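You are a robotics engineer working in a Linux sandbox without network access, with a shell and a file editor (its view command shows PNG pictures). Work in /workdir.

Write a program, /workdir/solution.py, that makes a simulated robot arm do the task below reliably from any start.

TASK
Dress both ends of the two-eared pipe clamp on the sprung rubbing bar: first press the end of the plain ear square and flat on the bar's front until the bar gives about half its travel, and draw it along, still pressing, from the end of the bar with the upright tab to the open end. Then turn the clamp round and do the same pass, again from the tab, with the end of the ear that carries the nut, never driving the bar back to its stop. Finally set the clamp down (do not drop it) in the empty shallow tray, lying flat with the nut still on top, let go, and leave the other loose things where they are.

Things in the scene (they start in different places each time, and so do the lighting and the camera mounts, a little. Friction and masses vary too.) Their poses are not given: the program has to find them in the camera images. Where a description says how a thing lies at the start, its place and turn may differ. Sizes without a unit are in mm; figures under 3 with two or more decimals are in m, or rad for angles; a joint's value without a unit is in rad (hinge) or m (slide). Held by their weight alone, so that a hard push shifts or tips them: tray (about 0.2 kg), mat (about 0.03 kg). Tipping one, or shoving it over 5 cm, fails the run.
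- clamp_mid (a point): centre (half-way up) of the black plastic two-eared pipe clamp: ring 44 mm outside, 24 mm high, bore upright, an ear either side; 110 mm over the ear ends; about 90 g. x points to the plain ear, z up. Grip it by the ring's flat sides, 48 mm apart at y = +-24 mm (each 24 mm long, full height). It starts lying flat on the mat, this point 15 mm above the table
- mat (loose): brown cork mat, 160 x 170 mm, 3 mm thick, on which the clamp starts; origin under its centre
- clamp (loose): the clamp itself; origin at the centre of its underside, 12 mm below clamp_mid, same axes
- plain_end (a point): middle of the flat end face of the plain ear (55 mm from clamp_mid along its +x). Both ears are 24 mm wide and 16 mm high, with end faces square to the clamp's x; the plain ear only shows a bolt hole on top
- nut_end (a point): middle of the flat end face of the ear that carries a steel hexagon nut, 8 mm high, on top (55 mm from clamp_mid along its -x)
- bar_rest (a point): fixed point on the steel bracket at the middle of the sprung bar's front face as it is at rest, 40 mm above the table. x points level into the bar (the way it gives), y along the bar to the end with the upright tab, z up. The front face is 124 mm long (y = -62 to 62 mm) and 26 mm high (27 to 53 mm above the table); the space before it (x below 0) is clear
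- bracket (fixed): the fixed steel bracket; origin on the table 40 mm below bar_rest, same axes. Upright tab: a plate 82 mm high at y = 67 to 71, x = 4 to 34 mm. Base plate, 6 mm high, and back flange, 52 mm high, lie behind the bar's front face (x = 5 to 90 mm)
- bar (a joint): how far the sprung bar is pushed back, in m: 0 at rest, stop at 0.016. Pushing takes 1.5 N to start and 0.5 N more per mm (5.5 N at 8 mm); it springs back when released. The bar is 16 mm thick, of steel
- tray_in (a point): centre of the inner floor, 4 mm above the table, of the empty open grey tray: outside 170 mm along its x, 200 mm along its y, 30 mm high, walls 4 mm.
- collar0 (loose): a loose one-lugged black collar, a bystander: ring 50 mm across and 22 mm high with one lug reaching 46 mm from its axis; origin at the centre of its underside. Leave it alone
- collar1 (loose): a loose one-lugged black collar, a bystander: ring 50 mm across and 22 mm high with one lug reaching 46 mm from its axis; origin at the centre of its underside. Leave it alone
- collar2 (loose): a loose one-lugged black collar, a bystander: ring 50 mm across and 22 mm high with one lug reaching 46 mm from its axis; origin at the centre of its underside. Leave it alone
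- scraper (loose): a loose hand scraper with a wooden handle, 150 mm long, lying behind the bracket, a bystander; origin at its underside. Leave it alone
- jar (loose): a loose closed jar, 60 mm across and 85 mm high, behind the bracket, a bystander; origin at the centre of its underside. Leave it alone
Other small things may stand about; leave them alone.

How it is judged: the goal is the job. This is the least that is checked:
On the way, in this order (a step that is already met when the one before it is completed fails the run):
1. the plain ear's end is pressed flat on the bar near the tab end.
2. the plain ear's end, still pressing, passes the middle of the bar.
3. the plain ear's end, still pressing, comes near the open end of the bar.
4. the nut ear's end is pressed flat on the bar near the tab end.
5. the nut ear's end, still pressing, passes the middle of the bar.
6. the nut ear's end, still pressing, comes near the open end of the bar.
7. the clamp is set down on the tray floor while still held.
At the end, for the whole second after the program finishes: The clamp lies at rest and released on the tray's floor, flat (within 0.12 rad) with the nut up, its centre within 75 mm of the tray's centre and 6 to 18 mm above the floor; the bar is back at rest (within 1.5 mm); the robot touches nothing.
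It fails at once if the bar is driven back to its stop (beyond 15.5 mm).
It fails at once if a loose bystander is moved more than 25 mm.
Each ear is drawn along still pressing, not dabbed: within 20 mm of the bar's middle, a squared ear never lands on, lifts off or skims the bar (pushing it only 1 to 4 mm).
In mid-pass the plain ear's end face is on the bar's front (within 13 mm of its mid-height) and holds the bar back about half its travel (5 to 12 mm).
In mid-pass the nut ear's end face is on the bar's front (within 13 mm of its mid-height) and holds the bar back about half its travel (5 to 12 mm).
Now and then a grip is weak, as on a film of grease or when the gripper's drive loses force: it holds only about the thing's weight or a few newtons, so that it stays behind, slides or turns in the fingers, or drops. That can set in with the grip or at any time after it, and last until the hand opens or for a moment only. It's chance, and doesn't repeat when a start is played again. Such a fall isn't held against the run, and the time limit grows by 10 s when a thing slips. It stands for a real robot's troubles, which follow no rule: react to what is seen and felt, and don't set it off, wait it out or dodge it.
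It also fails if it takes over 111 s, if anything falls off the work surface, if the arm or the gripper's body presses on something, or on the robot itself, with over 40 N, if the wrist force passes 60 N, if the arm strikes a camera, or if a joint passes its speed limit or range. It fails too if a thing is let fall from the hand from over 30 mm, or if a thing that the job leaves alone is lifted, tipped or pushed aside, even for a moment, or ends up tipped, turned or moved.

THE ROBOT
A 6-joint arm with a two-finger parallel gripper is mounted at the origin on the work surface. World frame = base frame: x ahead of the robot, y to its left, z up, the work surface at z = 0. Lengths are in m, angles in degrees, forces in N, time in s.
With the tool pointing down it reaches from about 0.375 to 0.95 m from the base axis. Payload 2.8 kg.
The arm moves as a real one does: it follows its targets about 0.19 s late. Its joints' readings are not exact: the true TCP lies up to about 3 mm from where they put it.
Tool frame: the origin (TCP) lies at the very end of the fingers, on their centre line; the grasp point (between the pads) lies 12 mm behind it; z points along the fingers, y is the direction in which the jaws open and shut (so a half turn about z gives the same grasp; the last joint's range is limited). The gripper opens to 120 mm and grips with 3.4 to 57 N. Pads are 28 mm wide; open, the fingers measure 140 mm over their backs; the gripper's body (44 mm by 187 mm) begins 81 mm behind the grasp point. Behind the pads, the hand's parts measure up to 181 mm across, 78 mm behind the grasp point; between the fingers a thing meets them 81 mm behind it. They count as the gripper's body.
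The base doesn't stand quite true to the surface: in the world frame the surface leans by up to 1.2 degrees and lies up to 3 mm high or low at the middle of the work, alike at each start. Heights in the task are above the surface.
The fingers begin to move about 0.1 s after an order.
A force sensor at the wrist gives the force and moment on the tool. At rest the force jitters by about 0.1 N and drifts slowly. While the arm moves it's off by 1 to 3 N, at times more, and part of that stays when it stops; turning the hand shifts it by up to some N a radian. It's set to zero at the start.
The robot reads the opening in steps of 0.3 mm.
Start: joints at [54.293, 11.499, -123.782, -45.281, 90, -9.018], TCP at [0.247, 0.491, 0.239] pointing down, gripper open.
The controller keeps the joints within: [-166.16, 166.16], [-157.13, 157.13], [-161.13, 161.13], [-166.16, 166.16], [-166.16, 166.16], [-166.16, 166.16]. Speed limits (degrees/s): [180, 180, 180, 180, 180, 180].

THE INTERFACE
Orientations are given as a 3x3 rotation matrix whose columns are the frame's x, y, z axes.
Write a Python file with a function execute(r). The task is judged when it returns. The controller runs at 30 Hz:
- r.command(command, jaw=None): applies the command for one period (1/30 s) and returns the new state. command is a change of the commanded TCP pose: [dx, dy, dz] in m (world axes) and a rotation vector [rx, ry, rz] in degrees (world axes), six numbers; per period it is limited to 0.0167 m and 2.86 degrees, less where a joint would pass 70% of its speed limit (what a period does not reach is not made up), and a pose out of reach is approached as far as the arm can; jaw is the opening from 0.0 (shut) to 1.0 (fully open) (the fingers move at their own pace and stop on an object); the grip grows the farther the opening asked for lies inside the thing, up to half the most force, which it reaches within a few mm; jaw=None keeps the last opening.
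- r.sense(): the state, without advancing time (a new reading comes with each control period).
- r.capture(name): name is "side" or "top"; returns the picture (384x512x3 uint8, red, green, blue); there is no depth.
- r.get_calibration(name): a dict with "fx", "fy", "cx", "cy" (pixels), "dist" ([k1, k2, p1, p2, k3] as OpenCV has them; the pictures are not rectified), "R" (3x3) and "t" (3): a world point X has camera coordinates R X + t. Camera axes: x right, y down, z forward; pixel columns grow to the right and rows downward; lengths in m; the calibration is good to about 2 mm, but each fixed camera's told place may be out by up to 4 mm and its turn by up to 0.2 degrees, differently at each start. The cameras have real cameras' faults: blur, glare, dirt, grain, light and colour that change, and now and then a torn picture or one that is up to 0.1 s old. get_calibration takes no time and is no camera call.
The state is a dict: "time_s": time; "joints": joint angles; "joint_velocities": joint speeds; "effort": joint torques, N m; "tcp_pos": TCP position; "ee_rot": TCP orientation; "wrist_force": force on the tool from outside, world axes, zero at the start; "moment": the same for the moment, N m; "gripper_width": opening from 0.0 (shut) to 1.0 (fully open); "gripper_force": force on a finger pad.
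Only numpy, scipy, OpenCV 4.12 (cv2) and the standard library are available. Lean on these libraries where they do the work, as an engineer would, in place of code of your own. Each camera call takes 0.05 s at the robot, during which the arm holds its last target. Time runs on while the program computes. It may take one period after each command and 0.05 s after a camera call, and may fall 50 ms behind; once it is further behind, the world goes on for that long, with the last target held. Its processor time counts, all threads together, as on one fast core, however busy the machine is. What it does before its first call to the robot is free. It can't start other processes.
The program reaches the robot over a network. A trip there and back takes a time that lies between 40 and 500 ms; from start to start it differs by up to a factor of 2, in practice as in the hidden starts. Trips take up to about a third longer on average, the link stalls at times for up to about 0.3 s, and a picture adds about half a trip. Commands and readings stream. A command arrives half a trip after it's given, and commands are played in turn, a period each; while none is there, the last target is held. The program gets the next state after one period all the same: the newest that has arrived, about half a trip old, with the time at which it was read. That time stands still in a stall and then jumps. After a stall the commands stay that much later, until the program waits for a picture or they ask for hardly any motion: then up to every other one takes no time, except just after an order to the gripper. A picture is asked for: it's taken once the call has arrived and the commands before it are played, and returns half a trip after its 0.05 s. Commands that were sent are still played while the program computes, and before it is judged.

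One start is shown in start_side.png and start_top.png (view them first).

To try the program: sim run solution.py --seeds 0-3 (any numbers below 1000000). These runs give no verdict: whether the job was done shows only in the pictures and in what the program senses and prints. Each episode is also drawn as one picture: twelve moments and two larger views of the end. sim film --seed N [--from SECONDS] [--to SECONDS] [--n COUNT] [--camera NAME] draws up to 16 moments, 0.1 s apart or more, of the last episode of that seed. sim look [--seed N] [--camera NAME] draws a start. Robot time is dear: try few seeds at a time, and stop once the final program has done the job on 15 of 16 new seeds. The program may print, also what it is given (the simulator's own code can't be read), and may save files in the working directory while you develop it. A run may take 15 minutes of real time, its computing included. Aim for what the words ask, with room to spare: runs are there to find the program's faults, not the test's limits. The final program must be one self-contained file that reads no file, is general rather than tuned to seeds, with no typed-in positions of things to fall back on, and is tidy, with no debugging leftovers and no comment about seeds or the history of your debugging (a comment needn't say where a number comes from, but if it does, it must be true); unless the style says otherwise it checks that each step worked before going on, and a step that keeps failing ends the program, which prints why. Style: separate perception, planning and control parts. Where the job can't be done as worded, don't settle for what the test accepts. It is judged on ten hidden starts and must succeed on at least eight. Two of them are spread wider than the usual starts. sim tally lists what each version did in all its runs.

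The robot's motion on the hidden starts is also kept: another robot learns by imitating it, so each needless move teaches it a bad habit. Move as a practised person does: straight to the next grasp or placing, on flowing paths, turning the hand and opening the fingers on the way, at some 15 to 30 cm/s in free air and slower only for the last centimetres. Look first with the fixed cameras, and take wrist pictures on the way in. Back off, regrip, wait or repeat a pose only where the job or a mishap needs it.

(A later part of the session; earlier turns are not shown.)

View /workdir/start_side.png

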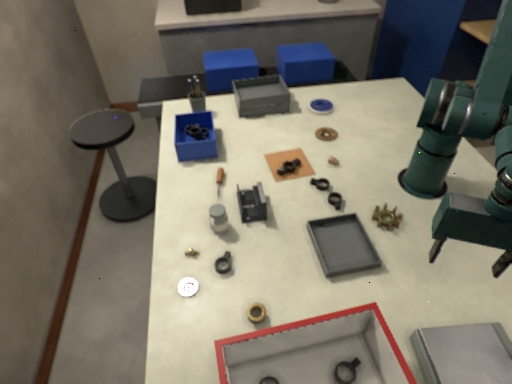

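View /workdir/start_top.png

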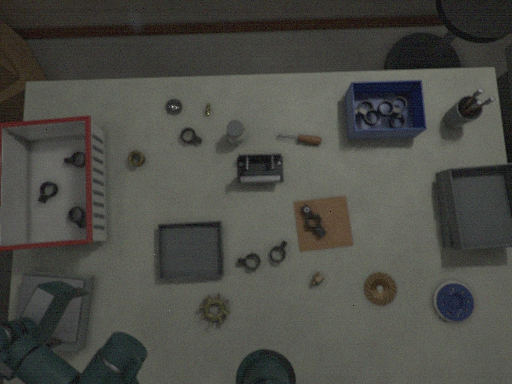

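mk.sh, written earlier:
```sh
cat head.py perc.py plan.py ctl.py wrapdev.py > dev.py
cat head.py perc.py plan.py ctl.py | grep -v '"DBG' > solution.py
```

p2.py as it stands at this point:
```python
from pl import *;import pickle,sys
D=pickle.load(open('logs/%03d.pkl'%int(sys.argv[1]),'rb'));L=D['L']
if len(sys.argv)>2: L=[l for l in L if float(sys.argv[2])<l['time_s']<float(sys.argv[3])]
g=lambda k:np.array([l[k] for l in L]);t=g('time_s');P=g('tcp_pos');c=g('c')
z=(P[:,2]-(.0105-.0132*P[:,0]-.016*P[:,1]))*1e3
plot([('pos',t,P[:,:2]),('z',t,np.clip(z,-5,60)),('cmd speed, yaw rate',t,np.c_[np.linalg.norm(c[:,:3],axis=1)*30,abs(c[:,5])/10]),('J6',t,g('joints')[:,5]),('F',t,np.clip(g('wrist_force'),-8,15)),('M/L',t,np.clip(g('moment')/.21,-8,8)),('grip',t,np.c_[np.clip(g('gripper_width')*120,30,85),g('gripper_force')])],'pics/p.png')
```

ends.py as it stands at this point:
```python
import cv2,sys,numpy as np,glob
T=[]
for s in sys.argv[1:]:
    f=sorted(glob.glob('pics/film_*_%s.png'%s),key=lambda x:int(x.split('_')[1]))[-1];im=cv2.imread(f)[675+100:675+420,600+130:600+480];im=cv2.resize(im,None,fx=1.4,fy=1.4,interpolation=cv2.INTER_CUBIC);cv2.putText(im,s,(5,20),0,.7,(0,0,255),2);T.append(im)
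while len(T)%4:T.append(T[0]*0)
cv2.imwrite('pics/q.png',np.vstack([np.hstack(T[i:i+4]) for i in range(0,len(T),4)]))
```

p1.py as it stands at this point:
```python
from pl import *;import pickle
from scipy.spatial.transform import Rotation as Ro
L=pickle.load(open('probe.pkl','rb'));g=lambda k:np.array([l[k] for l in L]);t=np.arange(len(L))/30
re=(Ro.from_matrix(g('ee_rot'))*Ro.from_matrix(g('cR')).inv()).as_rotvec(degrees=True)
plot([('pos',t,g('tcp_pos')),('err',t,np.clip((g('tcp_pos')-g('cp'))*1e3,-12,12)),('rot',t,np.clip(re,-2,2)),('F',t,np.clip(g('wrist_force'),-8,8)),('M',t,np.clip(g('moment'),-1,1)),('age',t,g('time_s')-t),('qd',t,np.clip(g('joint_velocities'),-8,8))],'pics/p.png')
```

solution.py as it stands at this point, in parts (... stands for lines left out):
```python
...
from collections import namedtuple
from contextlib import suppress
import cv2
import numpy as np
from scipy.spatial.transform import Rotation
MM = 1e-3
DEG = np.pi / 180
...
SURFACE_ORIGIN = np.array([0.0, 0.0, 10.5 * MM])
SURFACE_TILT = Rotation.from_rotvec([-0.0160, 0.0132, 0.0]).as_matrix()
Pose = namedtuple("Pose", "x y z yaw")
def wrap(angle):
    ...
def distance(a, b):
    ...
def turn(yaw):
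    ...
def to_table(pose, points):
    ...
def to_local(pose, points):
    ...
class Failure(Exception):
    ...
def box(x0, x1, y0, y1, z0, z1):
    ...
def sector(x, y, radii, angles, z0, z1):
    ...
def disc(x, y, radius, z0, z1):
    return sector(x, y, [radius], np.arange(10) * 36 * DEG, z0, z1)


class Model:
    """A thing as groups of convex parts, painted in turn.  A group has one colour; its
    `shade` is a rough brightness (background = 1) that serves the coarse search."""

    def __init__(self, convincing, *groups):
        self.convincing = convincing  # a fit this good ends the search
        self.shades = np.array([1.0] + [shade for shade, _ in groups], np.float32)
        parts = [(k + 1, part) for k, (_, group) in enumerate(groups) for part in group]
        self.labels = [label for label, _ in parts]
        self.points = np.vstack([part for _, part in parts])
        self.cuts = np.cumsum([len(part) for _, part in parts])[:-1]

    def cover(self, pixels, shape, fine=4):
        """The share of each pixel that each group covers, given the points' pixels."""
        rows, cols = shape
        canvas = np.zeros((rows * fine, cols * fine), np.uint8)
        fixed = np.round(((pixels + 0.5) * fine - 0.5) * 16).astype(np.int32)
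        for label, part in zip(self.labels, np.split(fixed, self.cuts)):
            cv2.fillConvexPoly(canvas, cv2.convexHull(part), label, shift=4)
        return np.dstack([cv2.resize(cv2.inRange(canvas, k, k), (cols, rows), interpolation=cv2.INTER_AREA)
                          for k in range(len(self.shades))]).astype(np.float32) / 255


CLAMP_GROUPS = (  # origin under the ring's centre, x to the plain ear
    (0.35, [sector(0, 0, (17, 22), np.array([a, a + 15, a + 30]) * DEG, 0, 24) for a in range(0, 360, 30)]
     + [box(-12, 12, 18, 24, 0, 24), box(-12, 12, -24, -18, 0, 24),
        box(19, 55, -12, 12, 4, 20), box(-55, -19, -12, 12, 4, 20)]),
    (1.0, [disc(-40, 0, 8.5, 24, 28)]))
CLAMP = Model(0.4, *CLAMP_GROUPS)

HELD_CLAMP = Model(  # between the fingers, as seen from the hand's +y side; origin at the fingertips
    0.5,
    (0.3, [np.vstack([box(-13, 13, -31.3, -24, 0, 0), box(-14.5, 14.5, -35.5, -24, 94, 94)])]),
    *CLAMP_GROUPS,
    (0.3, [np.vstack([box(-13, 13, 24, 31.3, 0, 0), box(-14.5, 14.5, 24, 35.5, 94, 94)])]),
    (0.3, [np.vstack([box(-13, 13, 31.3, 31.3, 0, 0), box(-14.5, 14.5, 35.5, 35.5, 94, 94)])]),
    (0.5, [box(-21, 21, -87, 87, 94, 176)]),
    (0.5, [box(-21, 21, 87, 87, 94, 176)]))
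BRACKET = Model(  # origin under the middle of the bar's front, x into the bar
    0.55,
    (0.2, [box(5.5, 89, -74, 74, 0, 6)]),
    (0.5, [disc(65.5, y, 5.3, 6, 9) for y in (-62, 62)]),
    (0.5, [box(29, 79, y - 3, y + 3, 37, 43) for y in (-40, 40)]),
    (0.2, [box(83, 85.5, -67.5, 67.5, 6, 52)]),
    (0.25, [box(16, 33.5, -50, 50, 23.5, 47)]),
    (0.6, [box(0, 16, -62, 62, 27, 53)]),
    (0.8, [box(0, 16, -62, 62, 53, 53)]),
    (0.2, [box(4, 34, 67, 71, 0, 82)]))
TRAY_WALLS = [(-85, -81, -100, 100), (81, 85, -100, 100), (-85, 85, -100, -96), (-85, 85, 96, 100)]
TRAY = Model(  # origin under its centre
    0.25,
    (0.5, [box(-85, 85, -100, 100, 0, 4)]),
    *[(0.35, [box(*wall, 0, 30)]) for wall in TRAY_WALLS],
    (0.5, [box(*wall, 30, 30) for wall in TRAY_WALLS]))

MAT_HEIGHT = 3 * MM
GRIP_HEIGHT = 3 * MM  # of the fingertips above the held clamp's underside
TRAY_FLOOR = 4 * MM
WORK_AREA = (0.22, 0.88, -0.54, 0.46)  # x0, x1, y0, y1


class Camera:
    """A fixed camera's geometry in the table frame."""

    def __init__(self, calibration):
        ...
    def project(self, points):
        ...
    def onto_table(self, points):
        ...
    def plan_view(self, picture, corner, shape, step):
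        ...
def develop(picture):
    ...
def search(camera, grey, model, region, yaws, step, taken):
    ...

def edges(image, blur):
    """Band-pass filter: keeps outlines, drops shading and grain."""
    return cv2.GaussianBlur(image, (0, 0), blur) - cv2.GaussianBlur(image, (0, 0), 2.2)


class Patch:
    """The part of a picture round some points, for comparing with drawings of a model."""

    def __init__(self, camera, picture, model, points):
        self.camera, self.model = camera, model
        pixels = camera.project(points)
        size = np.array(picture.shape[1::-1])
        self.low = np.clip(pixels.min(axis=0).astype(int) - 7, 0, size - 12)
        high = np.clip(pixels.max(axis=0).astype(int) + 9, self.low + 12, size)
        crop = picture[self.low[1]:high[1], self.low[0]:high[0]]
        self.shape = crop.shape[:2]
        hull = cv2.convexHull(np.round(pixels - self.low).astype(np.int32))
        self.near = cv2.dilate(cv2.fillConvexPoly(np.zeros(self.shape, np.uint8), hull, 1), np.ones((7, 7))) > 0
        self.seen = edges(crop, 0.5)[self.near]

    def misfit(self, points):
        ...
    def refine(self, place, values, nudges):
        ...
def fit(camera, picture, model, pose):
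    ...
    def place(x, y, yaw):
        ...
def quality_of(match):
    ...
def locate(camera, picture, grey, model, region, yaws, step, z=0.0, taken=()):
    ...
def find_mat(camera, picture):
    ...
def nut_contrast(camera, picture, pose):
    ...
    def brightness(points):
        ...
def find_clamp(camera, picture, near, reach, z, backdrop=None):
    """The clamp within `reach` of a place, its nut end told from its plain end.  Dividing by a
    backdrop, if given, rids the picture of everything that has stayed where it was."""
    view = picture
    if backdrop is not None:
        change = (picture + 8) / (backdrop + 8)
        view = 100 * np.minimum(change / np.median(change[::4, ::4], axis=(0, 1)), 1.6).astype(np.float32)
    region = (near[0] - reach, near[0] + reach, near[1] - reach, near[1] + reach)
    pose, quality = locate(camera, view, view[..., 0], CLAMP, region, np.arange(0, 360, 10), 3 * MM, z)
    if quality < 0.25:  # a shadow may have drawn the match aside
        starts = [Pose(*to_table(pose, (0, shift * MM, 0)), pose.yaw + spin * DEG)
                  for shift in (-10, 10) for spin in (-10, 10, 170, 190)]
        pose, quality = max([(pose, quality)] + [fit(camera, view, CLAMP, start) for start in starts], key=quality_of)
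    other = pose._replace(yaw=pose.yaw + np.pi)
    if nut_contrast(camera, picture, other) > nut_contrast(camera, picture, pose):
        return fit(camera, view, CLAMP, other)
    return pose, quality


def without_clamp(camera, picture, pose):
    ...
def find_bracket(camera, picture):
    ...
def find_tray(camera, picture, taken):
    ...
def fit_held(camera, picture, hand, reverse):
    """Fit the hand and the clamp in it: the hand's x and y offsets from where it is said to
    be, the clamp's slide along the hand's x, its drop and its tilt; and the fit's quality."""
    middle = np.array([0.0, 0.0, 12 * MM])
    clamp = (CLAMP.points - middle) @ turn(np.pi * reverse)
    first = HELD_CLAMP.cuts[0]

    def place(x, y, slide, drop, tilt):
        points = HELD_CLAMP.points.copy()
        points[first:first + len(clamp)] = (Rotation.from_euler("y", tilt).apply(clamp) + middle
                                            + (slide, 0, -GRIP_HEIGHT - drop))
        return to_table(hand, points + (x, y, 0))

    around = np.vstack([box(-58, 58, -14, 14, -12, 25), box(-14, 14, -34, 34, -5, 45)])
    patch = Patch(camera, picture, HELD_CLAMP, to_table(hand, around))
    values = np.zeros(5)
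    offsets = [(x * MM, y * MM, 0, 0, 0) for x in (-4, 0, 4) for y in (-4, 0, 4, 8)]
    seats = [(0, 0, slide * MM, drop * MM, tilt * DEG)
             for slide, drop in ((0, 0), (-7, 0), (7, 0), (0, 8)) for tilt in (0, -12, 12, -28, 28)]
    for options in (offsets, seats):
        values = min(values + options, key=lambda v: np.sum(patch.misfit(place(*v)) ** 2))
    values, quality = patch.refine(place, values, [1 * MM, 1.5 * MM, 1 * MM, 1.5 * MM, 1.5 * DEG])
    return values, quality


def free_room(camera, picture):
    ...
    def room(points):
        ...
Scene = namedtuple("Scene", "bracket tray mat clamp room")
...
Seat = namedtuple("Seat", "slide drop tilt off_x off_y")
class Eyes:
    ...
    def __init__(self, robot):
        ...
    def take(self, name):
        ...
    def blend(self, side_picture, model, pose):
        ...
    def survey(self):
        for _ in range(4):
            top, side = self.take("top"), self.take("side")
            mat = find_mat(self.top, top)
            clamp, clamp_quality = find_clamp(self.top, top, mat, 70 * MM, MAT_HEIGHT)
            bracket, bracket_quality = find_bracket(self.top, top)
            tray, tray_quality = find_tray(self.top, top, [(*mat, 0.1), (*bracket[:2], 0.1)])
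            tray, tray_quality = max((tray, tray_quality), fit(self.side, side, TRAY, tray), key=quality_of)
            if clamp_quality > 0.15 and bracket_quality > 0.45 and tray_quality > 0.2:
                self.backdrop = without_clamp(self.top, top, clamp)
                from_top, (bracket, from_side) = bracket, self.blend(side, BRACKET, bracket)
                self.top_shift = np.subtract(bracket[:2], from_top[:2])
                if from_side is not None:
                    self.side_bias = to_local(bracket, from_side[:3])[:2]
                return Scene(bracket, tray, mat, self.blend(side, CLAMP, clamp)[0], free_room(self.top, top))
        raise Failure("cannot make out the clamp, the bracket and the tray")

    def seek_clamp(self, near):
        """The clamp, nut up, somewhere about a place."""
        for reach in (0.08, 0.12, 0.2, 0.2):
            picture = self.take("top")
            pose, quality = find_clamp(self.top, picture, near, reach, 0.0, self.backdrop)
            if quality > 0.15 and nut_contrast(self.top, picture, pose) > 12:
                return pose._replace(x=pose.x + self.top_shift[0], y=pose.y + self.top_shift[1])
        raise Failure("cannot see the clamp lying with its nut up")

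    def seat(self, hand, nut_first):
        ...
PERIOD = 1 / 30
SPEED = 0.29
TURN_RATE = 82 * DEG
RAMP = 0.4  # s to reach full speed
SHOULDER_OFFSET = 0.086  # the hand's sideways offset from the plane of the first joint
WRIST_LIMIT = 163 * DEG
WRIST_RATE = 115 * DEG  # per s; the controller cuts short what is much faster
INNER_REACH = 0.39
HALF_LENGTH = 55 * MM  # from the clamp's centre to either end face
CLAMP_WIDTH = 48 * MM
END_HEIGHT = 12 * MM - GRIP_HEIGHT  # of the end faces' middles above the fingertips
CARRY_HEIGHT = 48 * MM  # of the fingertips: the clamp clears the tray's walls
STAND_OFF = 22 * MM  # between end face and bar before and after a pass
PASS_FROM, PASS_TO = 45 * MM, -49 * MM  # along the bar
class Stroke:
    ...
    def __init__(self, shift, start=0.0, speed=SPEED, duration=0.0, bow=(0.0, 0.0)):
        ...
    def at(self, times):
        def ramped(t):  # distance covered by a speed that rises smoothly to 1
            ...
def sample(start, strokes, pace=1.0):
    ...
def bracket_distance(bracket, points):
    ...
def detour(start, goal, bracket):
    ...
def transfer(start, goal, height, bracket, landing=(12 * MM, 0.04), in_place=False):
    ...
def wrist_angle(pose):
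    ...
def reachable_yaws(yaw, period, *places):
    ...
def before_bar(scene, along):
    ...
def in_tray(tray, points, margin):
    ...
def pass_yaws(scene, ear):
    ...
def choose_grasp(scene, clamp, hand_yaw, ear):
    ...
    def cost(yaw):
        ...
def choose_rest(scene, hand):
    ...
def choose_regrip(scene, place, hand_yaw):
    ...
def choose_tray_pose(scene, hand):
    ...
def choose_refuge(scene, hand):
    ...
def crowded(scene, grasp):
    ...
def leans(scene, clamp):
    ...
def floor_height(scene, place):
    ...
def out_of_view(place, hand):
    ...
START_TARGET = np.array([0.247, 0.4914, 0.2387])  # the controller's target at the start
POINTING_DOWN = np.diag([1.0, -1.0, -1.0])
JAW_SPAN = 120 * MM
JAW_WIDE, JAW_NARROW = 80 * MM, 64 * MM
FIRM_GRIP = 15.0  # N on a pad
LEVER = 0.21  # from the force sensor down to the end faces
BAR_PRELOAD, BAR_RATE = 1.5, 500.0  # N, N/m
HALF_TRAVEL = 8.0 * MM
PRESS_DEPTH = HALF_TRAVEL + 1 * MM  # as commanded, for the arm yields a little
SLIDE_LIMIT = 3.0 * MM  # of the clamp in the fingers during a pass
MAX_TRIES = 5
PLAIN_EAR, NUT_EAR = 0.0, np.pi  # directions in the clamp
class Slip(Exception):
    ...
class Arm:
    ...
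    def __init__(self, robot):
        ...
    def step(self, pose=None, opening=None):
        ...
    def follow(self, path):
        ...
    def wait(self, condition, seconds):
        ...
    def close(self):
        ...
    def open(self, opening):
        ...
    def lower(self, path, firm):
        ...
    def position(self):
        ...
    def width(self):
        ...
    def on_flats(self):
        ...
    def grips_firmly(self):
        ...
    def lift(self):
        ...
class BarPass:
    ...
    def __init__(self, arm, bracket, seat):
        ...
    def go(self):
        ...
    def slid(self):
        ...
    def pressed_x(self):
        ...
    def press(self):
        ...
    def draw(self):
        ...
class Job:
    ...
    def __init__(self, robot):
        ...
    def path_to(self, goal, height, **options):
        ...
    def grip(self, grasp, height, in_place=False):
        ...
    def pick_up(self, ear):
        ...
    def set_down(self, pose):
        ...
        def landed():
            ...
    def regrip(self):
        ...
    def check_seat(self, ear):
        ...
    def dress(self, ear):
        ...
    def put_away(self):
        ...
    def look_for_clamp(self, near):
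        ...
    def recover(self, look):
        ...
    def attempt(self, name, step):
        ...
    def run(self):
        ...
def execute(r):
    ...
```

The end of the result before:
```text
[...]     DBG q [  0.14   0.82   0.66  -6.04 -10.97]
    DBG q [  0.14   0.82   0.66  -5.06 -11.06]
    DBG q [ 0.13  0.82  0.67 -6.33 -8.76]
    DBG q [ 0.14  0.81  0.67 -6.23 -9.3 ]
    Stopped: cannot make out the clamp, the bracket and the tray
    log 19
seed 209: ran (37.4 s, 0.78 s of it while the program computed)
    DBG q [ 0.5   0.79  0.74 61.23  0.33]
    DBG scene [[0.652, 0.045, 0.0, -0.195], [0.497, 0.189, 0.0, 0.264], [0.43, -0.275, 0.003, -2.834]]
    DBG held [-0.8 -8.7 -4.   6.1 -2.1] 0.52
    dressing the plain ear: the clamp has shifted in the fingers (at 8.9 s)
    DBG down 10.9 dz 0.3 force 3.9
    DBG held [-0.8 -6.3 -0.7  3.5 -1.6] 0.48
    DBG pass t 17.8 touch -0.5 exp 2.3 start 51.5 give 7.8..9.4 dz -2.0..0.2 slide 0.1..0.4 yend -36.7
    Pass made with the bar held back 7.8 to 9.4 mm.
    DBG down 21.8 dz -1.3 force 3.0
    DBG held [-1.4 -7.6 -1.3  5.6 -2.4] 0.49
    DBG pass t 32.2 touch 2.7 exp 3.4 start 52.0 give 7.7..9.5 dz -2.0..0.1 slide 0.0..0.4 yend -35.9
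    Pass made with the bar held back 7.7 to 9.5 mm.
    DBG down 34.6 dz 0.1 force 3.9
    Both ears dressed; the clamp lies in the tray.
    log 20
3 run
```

```bash
cd /workdir; cat > t12.py <<'E'
exec(open('solution.py').read())
import pickle,sys
cv2.setNumThreads(1)
def samples(ks):
  for k in ks:
    D=pickle.load(open('logs/%03d.pkl'%k,'rb'));cam=Camera(D['cal']['side']);P=D['P']
    Q=[P[0][1],P[1][1]]
    class R:
        get_calibration=lambda s,n:D['cal'][n]
        capture=lambda s,n:Q.pop(0)
    e=Eyes(R());sc=e.survey()
    for n,im,s,i in P[2:]:
        if n=='top' or abs(s['moment']).max()>.3:continue
        l=D['L'][i-1];h=Pose(*((l['cp']-SURFACE_ORIGIN)@SURFACE_TILT),sc.bracket.yaw)
        # nut first once a full pass has been made
        done=any(abs(a['moment'][1])>.9 and to_local(sc.bracket,a['tcp_pos'])[1]<-.035 and a['wrist_force'][2]<3 for a in D['L'][:i])
        yield dict(cam=cam,pic=develop(im),first=develop(P[1][1]),h=h,rev=done,nm='%d %.1f'%(k,s['time_s']),bias=e.side_bias,sc=sc,D=D,i=i)
def draw(s,w):
    cam,pic,h=s['cam'],s['pic'],s['h'];mid=np.array([0,0,.012]);c=Rotation.from_euler('y',w[4]).apply((CLAMP.points-mid)@turn(np.pi*s['rev']))+mid+(w[2],0,-.003-w[3])
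    P=HELD_CLAMP.points.copy();P[16:16+len(c)]=c;px=cam.project(to_table(h,P+(w[0],w[1],0)));low=cam.project(np.array([h[:3]]))[0].astype(int)-(30,40)
    im=cv2.resize(pic[low[1]:low[1]+56,low[0]:low[0]+56],None,fx=7,fy=7,interpolation=cv2.INTER_CUBIC);im=(255*np.clip(im/im.max(),0,1)**.6).astype(np.uint8)
    pp=np.split(((px-low+.5)*7-.5).astype(np.int32),HELD_CLAMP.cuts)
    for part in pp[:1]+pp[15:]: cv2.polylines(im,[cv2.convexHull(part)],True,(255,0,0),1)
    cv2.putText(im,s['nm'],(4,16),0,.6,(0,0,255),2);return im
def sheet(T,name):
    while len(T)%4:T.append(T[0]*0)
    cv2.imwrite(name,np.vstack([np.hstack(T[i:i+4]) for i in range(0,len(T),4)])[...,::-1])
if __name__=='__main__':
    sheet([draw(s,fit_held(s['cam'],s['pic'],s['h'],s['rev'])[0]) for s in samples([20,21])],'pics/q.png')
    D=pickle.load(open('logs/019.pkl','rb'));cam=Camera(D['cal']['top']);P=develop(D['P'][0][1]);m=find_mat(cam,P);print(m,find_clamp(cam,P,m,.07,.003))
    cv2.imwrite('pics/p.png',cv2.resize(np.hstack([D['P'][0][1],D['P'][1][1]]),None,fx=1.9,fy=1.9,interpolation=cv2.INTER_CUBIC)[...,::-1])
E
python3 t12.py
```

View /workdir/pics/q.png

View /workdir/pics/p.png

```text
(0.51, -0.22500000000000003) (Pose(x=np.float64(0.4651923150150036), y=np.float64(-0.24524685857011908), z=np.float64(0.003), yaw=np.float64(-3.026557735059624)), np.float64(0.13778392242204152))
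```

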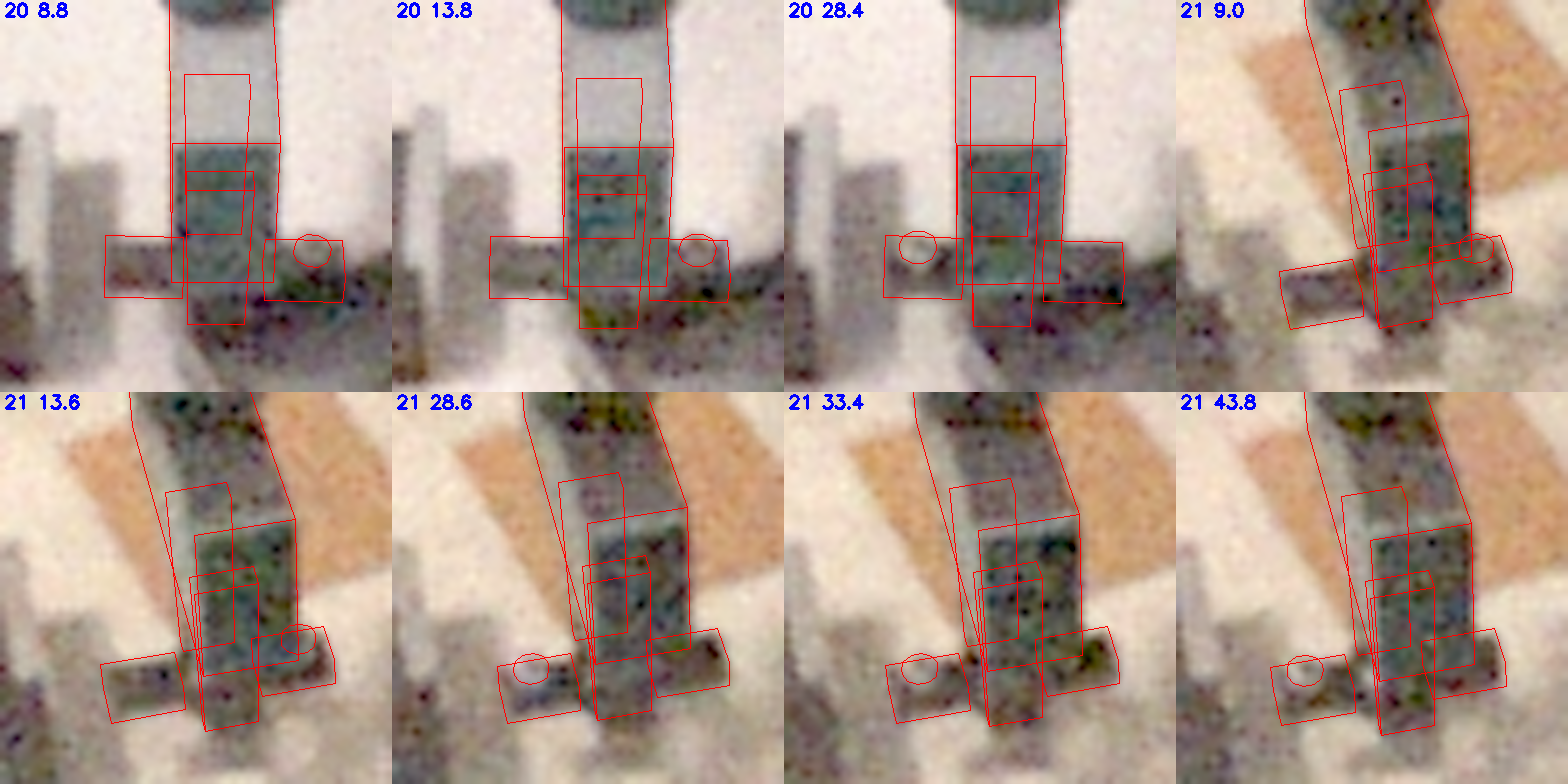

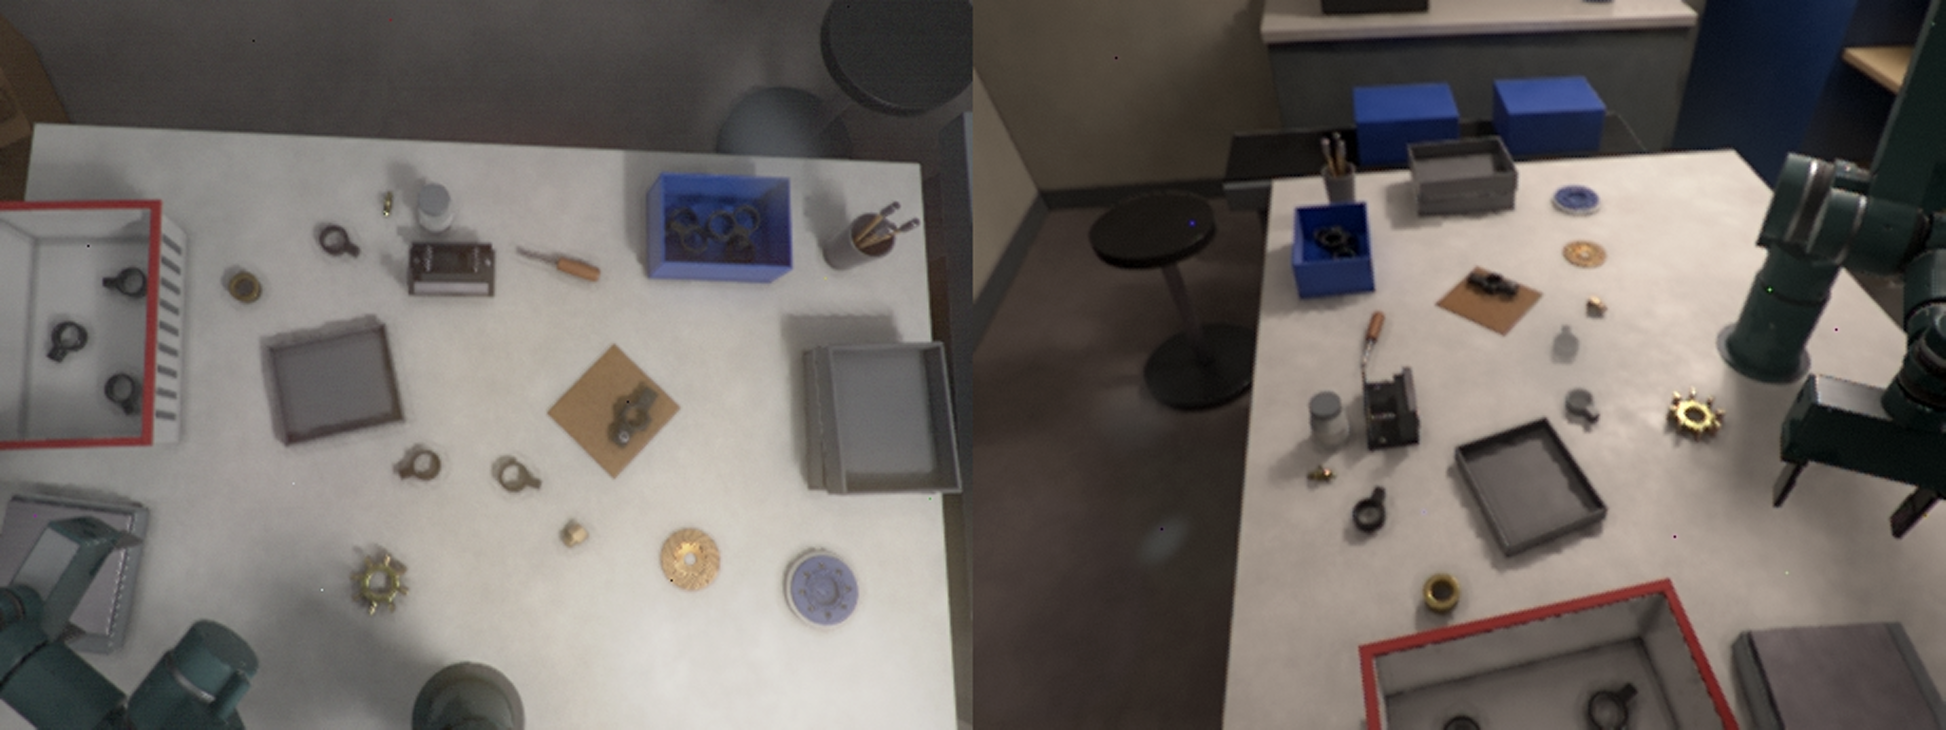

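```bash
cd /workdir; python3 - <<'E'
def sub(s,a,b):
    assert a in s,a
    return s.replace(a,b)
s=open('perc.py').read()
s=sub(s,'''round some points, for comparing with drawings of a model."""

    def __init__(self, camera, picture, model, points):
        self.camera, self.model = camera, model
        pixels = camera.project(points)
''','''round some convex solids, for comparing with drawings of a model."""

    def __init__(self, camera, picture, model, *solids):
        self.camera, self.model = camera, model
        pixels = camera.project(np.vstack(solids))
''')
s=sub(s,'''        hull = cv2.convexHull(np.round(pixels - self.low).astype(np.int32))
        self.near = cv2.dilate(cv2.fillConvexPoly(np.zeros(self.shape, np.uint8), hull, 1), np.ones((7, 7))) > 0
''','''        inside = np.zeros(self.shape, np.uint8)
        for solid in solids:
            cv2.fillConvexPoly(inside, cv2.convexHull(np.round(camera.project(solid) - self.low).astype(np.int32)), 1)
        self.near = cv2.dilate(inside, np.ones((7, 7))) > 0
''')
s=sub(s,'''    around = np.vstack([box(-58, 58, -14, 14, -12, 25), box(-14, 14, -34, 34, -5, 45)])
    patch = Patch(camera, picture, HELD_CLAMP, to_table(hand, around))
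''','''    # The top edge of the gripper's body fixes the hand where the fingertip is hard to see.
    solids = box(-58, 58, -14, 14, -12, 25), box(-14, 14, -34, 34, -5, 45), box(-24, 24, 75, 90, 94, 180)
    patch = Patch(camera, picture, HELD_CLAMP, *[to_table(hand, solid) for solid in solids])
''')
s=sub(s,"    (0.5, [box(-21, 21, 87, 87, 94, 176)]))","    (0.5, [box(-21, 21, 87, 87, 94, 176)]),\n    (0.8, [box(-21, 21, -87, 87, 176, 176)]))")
s=sub(s,'''    pose, quality = locate(camera, view, view[..., 0], CLAMP,''','''    # Whatever is brighter than the ground it lies on is levelled, lest the mat's edge attract the search.
    ground = np.percentile(camera.plan_view(view[..., 0], np.array(near[:2]) - 0.06, (24, 24), 5 * MM), 60)
    pose, quality = locate(camera, view, np.minimum(view[..., 0], np.float32(ground)), CLAMP,''')
s=sub(s,"np.float32(ground)), CLAMP, region, np.arange","np.float32(ground)), CLAMP, region,\n                           np.arange")
s=sub(s,"            if clamp_quality > 0.15 and bracket","            nut_seen = nut_contrast(self.top, top, clamp) > NUT_CONTRAST\n            if nut_seen and clamp_quality > 0.15 and bracket")
s=sub(s,"picture, pose) > 12:","picture, pose) > NUT_CONTRAST:")
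s=sub(s,"WORK_AREA = ","NUT_CONTRAST = 10  # grey levels by which a nut at least outshines its ear\nWORK_AREA = ")
open('perc.py','w').write(s)
E
sh mk.sh
cat > t13.py <<'E'
exec(open('solution.py').read())
import pickle,v,glob
from multiprocessing import Pool
cv2.setNumThreads(1)
def job(f):
    d=pickle.load(open(f,'rb'));im=d['top'][1] if 'top' in d else d['P'][0][1];cam=Camera(d['cal']['top']);P=develop(im);o=[]
    rng=np.random.default_rng(0)
    for var in range(3):
        Q=P
        if var==1: Q=P*.55+70+rng.normal(0,2,P.shape).astype(np.float32)
        if var==2: Q=cv2.GaussianBlur(P,(0,0),.7)*.7+rng.normal(0,5,P.shape).astype(np.float32)
        Q=np.clip(Q,0,255);c,q=find_clamp(cam,Q,find_mat(cam,Q),.07,.003)
        if var==0:c0=c
        o.append('q%.2f nut %3.0f/%3.0f d %.1f %.1f'%(q,nut_contrast(cam,Q,c),nut_contrast(cam,Q,c._replace(yaw=c.yaw+np.pi)),distance(c,c0)*1e3,wrap(c.yaw-c0.yaw)/DEG))
    return f[-8:-4],np.round(c0,3),*o
with Pool(4) as p:
    for r in p.map(job,sorted(glob.glob('data/*'))+['logs/%03d.pkl'%k for k in(7,8,9,10,11,12,14,15,19,20,21)]):print(*r,sep=' | ')
E
OMP_NUM_THREADS=1 python3 t13.py
cat > t14.py <<'E'
exec(open('t12.py').read().split("if __name__")[0])
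from multiprocessing import Pool
def job(k):
    o=[]
    for s in samples([k]):
        w,q=fit_held(s['cam'],s['pic'],s['h'],s['rev']);o.append((s['nm'],s['rev'],(w/[MM,MM,MM,MM,DEG]).round(1),round(q,2),draw(s,w)))
    return o
with Pool(4) as p: R=sum(p.map(job,[0,2,6,7,8,9,10,11,12,13,14,15,16,17,18,20,21]),[])
for r in R:print(*r[:4])
A=np.array([r[2] for r in R]);print(np.median(A,0),A.std(0))
sheet([r[4] for r in R[-16:]],'pics/q.png')
E
OMP_NUM_THREADS=1 python3 t14.py
```

View /workdir/pics/q.png

```text
d000 | [ 0.458 -0.342  0.003 -0.497] | q0.60 nut  67/  2 d 0.0 0.0 | q0.56 nut  37/  1 d 0.5 -0.6 | q0.43 nut  38/  2 d 0.8 -0.6
d001 | [ 0.45  -0.403  0.003  1.98 ] | q0.69 nut  55/  5 d 0.0 0.0 | q0.63 nut  31/  3 d 0.3 -0.1 | q0.47 nut  30/  3 d 0.7 -0.2
d002 | [ 0.551 -0.247  0.003 -2.435] | q0.45 nut  30/ -1 d 0.0 0.0 | q0.39 nut  16/ -0 d 0.3 0.3 | q0.26 nut  18/ -1 d 0.7 -0.5
d003 | [ 0.508 -0.172  0.003  1.94 ] | q0.30 nut  32/  3 d 0.0 0.0 | q0.26 nut  18/  3 d 0.3 -0.7 | q0.19 nut  17/  0 d 3.3 -4.5
d004 | [ 0.395 -0.272  0.003  0.46 ] | q0.53 nut  54/  0 d 0.0 0.0 | q0.48 nut  30/ -0 d 0.4 -0.4 | q0.37 nut  30/ -2 d 0.8 -0.8
d005 | [ 0.316  0.313  0.003 -0.929] | q0.67 nut  71/ -0 d 0.0 0.0 | q0.59 nut  40/  1 d 0.1 0.1 | q0.42 nut  38/  3 d 0.3 -0.6
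d006 | [0.47  0.302 0.003 1.509] | q0.39 nut  36/ -1 d 0.0 0.0 | q0.34 nut  19/ -0 d 0.0 0.5 | q0.28 nut  18/ -3 d 0.1 0.7
d007 | [0.414 0.25  0.003 2.342] | q0.40 nut  38/  1 d 0.0 0.0 | q0.05 nut   8/ -1 d 607.1 -120.6 | q0.25 nut  23/ -2 d 0.6 -1.6
d008 | [ 0.425 -0.439  0.003 -0.028] | q0.58 nut  50/ -0 d 0.0 0.0 | q0.53 nut  27/ -2 d 0.2 -0.3 | q0.39 nut  27/ -1 d 1.0 0.4
d009 | [ 0.431  0.338  0.003 -0.848] | q0.41 nut 113/  9 d 0.0 0.0 | q0.41 nut  62/  5 d 0.1 0.0 | q0.40 nut  61/  6 d 0.2 -0.3
d010 | [ 0.384 -0.34   0.003 -2.225] | q0.71 nut  51/ -1 d 0.0 0.0 | q0.64 nut  28/ -0 d 0.2 0.2 | q0.46 nut  31/  2 d 0.3 0.1
d011 | [0.438 0.301 0.003 1.686] | q0.32 nut  54/  3 d 0.0 0.0 | q0.31 nut  29/  2 d 0.2 -0.3 | q0.26 nut  30/ -1 d 0.2 -1.3
d012 | [ 0.546 -0.189  0.003 -2.27 ] | q0.37 nut  77/ -2 d 0.0 0.0 | q0.37 nut  42/ -1 d 0.5 -0.5 | q0.32 nut  42/ -2 d 1.5 -1.8
d013 | [ 5.120e-01 -1.680e-01  3.000e-03 -3.131e+00] | q0.43 nut  40/ -2 d 0.0 0.0 | q0.37 nut  23/ -1 d 0.1 0.1 | q0.23 nut  21/ -3 d 0.7 1.9
d014 | [ 0.583  0.34   0.003 -1.143] | q0.42 nut  35/  0 d 0.0 0.0 | q0.37 nut  19/  0 d 0.4 0.0 | q0.23 nut  18/  2 d 1.8 -1.5
d015 | [ 0.407  0.197  0.003 -0.571] | q0.49 nut  62/  3 d 0.0 0.0 | q0.44 nut  34/  1 d 0.1 0.0 | q0.37 nut  34/  2 d 0.6 0.7
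/007 | [0.476 0.357 0.003 2.8  ] | q0.57 nut  38/  2 d 0.0 0.0 | q0.49 nut  22/  1 d 0.1 -0.7 | q0.29 nut  21/  1 d 0.2 -0.8
/008 | [0.575 0.344 0.003 2.793] | q0.48 nut  53/  0 d 0.0 0.0 | q0.47 nut  28/  1 d 0.4 -0.0 | q0.40 nut  31/  4 d 1.0 0.8
/009 | [0.61  0.262 0.003 1.977] | q0.69 nut  41/  3 d 0.0 0.0 | q0.15 nut  11/ -8 d 492.3 143.0 | q0.43 nut  25/  1 d 0.5 -0.4
/010 | [ 0.47  -0.229  0.003  2.797] | q0.28 nut  59/  2 d 0.0 0.0 | q0.27 nut  33/  2 d 0.2 -0.5 | q0.25 nut  33/  4 d 2.2 -3.6
/011 | [ 0.436  0.187  0.003 -1.088] | q0.41 nut  51/  3 d 0.0 0.0 | q0.37 nut  28/  1 d 0.4 0.7 | q0.27 nut  25/ -0 d 1.4 1.6
/012 | [0.556 0.33  0.003 1.621] | q0.42 nut  61/  2 d 0.0 0.0 | q0.41 nut  33/  2 d 0.4 0.4 | q0.37 nut  34/  1 d 2.8 3.1
/014 | [ 0.46   0.259  0.003 -0.495] | q0.34 nut  58/  2 d 0.0 0.0 | q0.32 nut  31/  1 d 0.4 -0.2 | q0.26 nut  33/  3 d 1.6 -2.0
/015 | [ 0.546 -0.276  0.003  0.983] | q0.58 nut  46/  3 d 0.0 0.0 | q0.53 nut  24/  1 d 0.3 0.1 | q0.43 nut  26/ -0 d 0.7 0.3
/019 | [ 0.491 -0.264  0.003 -0.565] | q0.25 nut  37/  1 d 0.0 0.0 | q0.12 nut  -4/ -6 d 31.6 -140.7 | q0.14 nut  20/  1 d 0.5 -0.7
/020 | [ 0.43  -0.275  0.003 -2.834] | q0.50 nut  61/  0 d 0.0 0.0 | q0.46 nut  35/  0 d 0.3 -0.2 | q0.37 nut  31/ -2 d 0.8 -0.3
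/021 | [ 0.582 -0.208  0.003 -2.743] | q0.45 nut  47/  3 d 0.0 0.0 | q0.40 nut  25/  1 d 0.1 0.1 | q0.29 nut  27/  3 d 0.9 -0.9
0 8.7 False [-1.6  0.2  1.   2.2  0.2] 0.72
0 25.1 True [-1.6 -0.1 -3.   4.8 -1. ] 0.71
2 14.5 False [-4.  -2.8 -9.6 10.2 -4.3] 0.73
2 23.1 False [-4.   0.1 -0.4  4.1 -0.4] 0.77
2 31.9 False [-3.9  0.   0.5  3.8  0.3] 0.77
2 40.6 False [-4.2 -0.5 -0.6  4.4 -0.2] 0.77
6 15.1 False [-3.  -1.1 -9.8  4.1 -1.1] 0.76
6 28.9 True [-3.6 -1.9 -1.1  2.9  1.4] 0.79
7 7.8 False [-0.3 -5.7  1.3  6.5 -0.2] 0.73
7 21.7 True [ 0.8 -5.1  2.9  4.3 -0.4] 0.72
8 7.5 False [-3.8 -6.4 -2.4  2.9  1.6] 0.58
8 21.1 True [-4.2 -5.8  1.3  2.2  0.7] 0.56
9 7.7 False [-2.   3.4 -4.6  4.1  1.8] 0.76
9 21.4 True [-1.4  3.9 -1.3  2.1 -1.6] 0.78
10 15.7 False [-1.5 -9.3  2.5  4.   0.6] 0.76
10 29.6 True [-1.8 -8.2  3.7  3.4 -0.1] 0.77
11 13.2 False [-0.4 -6.7 -0.6  3.4  1.8] 0.64
11 26.1 False [-1.6 -6.3  0.1  3.4  2.3] 0.63
11 36.6 False [-1.5 -7.   0.2  2.9  2.1] 0.67
11 50.0 True [-1.2 -6.3  1.8  3.1  1.2] 0.67
12 14.9 False [-3.8  1.1 -4.3  2.8  0.9] 0.63
12 28.7 True [-3.3 -0.2 -0.6  1.8 -2. ] 0.64
12 40.3 True [-4.   1.7  2.1  3.   0.2] 0.63
12 51.6 True [-3.9  1.9  2.3  2.  -0.2] 0.62
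13 6.5 False [-0.4 -8.  -0.6  3.   1.9] 0.63
13 13.8 False [-2.3 -5.5 -2.7  3.2  1.9] 0.63
13 27.1 True [-1.3 -6.9  0.5  2.9  1.5] 0.64
14 6.8 False [-5.6 -2.   1.8  4.2  2. ] 0.57
14 18.2 False [-5.7 -2.9  2.4  4.6  2.4] 0.58
14 41.7 True [-5.6 -3.3  0.4  3.4  2.3] 0.62
15 8.6 False [-6.  -3.8 -5.   4.9 -0.8] 0.55
15 22.3 True [-7.1 -4.6  3.   4.   1.3] 0.48
16 8.8 False [-6.  -4.1 -5.4  4.6 -0.1] 0.55
16 22.6 True [-6.7 -4.1 -0.6  5.1 -1.2] 0.51
17 6.7 False [-5.6 -2.4  1.5  4.9  2.1] 0.57
17 20.9 True [-5.1 -5.  -0.4  2.3  2.4] 0.64
18 7.7 False [-3.6 -6.6 -2.7  3.2  1.1] 0.56
18 21.3 True [-3.5 -6.1  1.   2.5  2.1] 0.58
20 8.8 False [-0.9 -9.  -3.9  6.  -1.9] 0.55
20 13.8 False [-1.  -8.  -0.5  5.2 -1.2] 0.53
20 28.4 True [-1.8 -8.8 -0.9  6.7 -2.2] 0.53
21 9.0 False [ 0.6  0.2 -1.6  5.7 -1.1] 0.52
21 13.6 False [0.7 2.7 0.2 2.9 0.1] 0.54
21 28.6 True [-0.1  2.1 -0.6  5.  -0.4] 0.51
21 33.4 True [ 0.6  4.2  0.1  1.8 -0.1] 0.54
21 43.8 True [0.9 4.  2.6 2.8 0.3] 0.52
[-2.65 -3.55 -0.4   3.4   0.25] [2.17267465 3.90456327 2.91336792 1.53406345 1.48598366]
```

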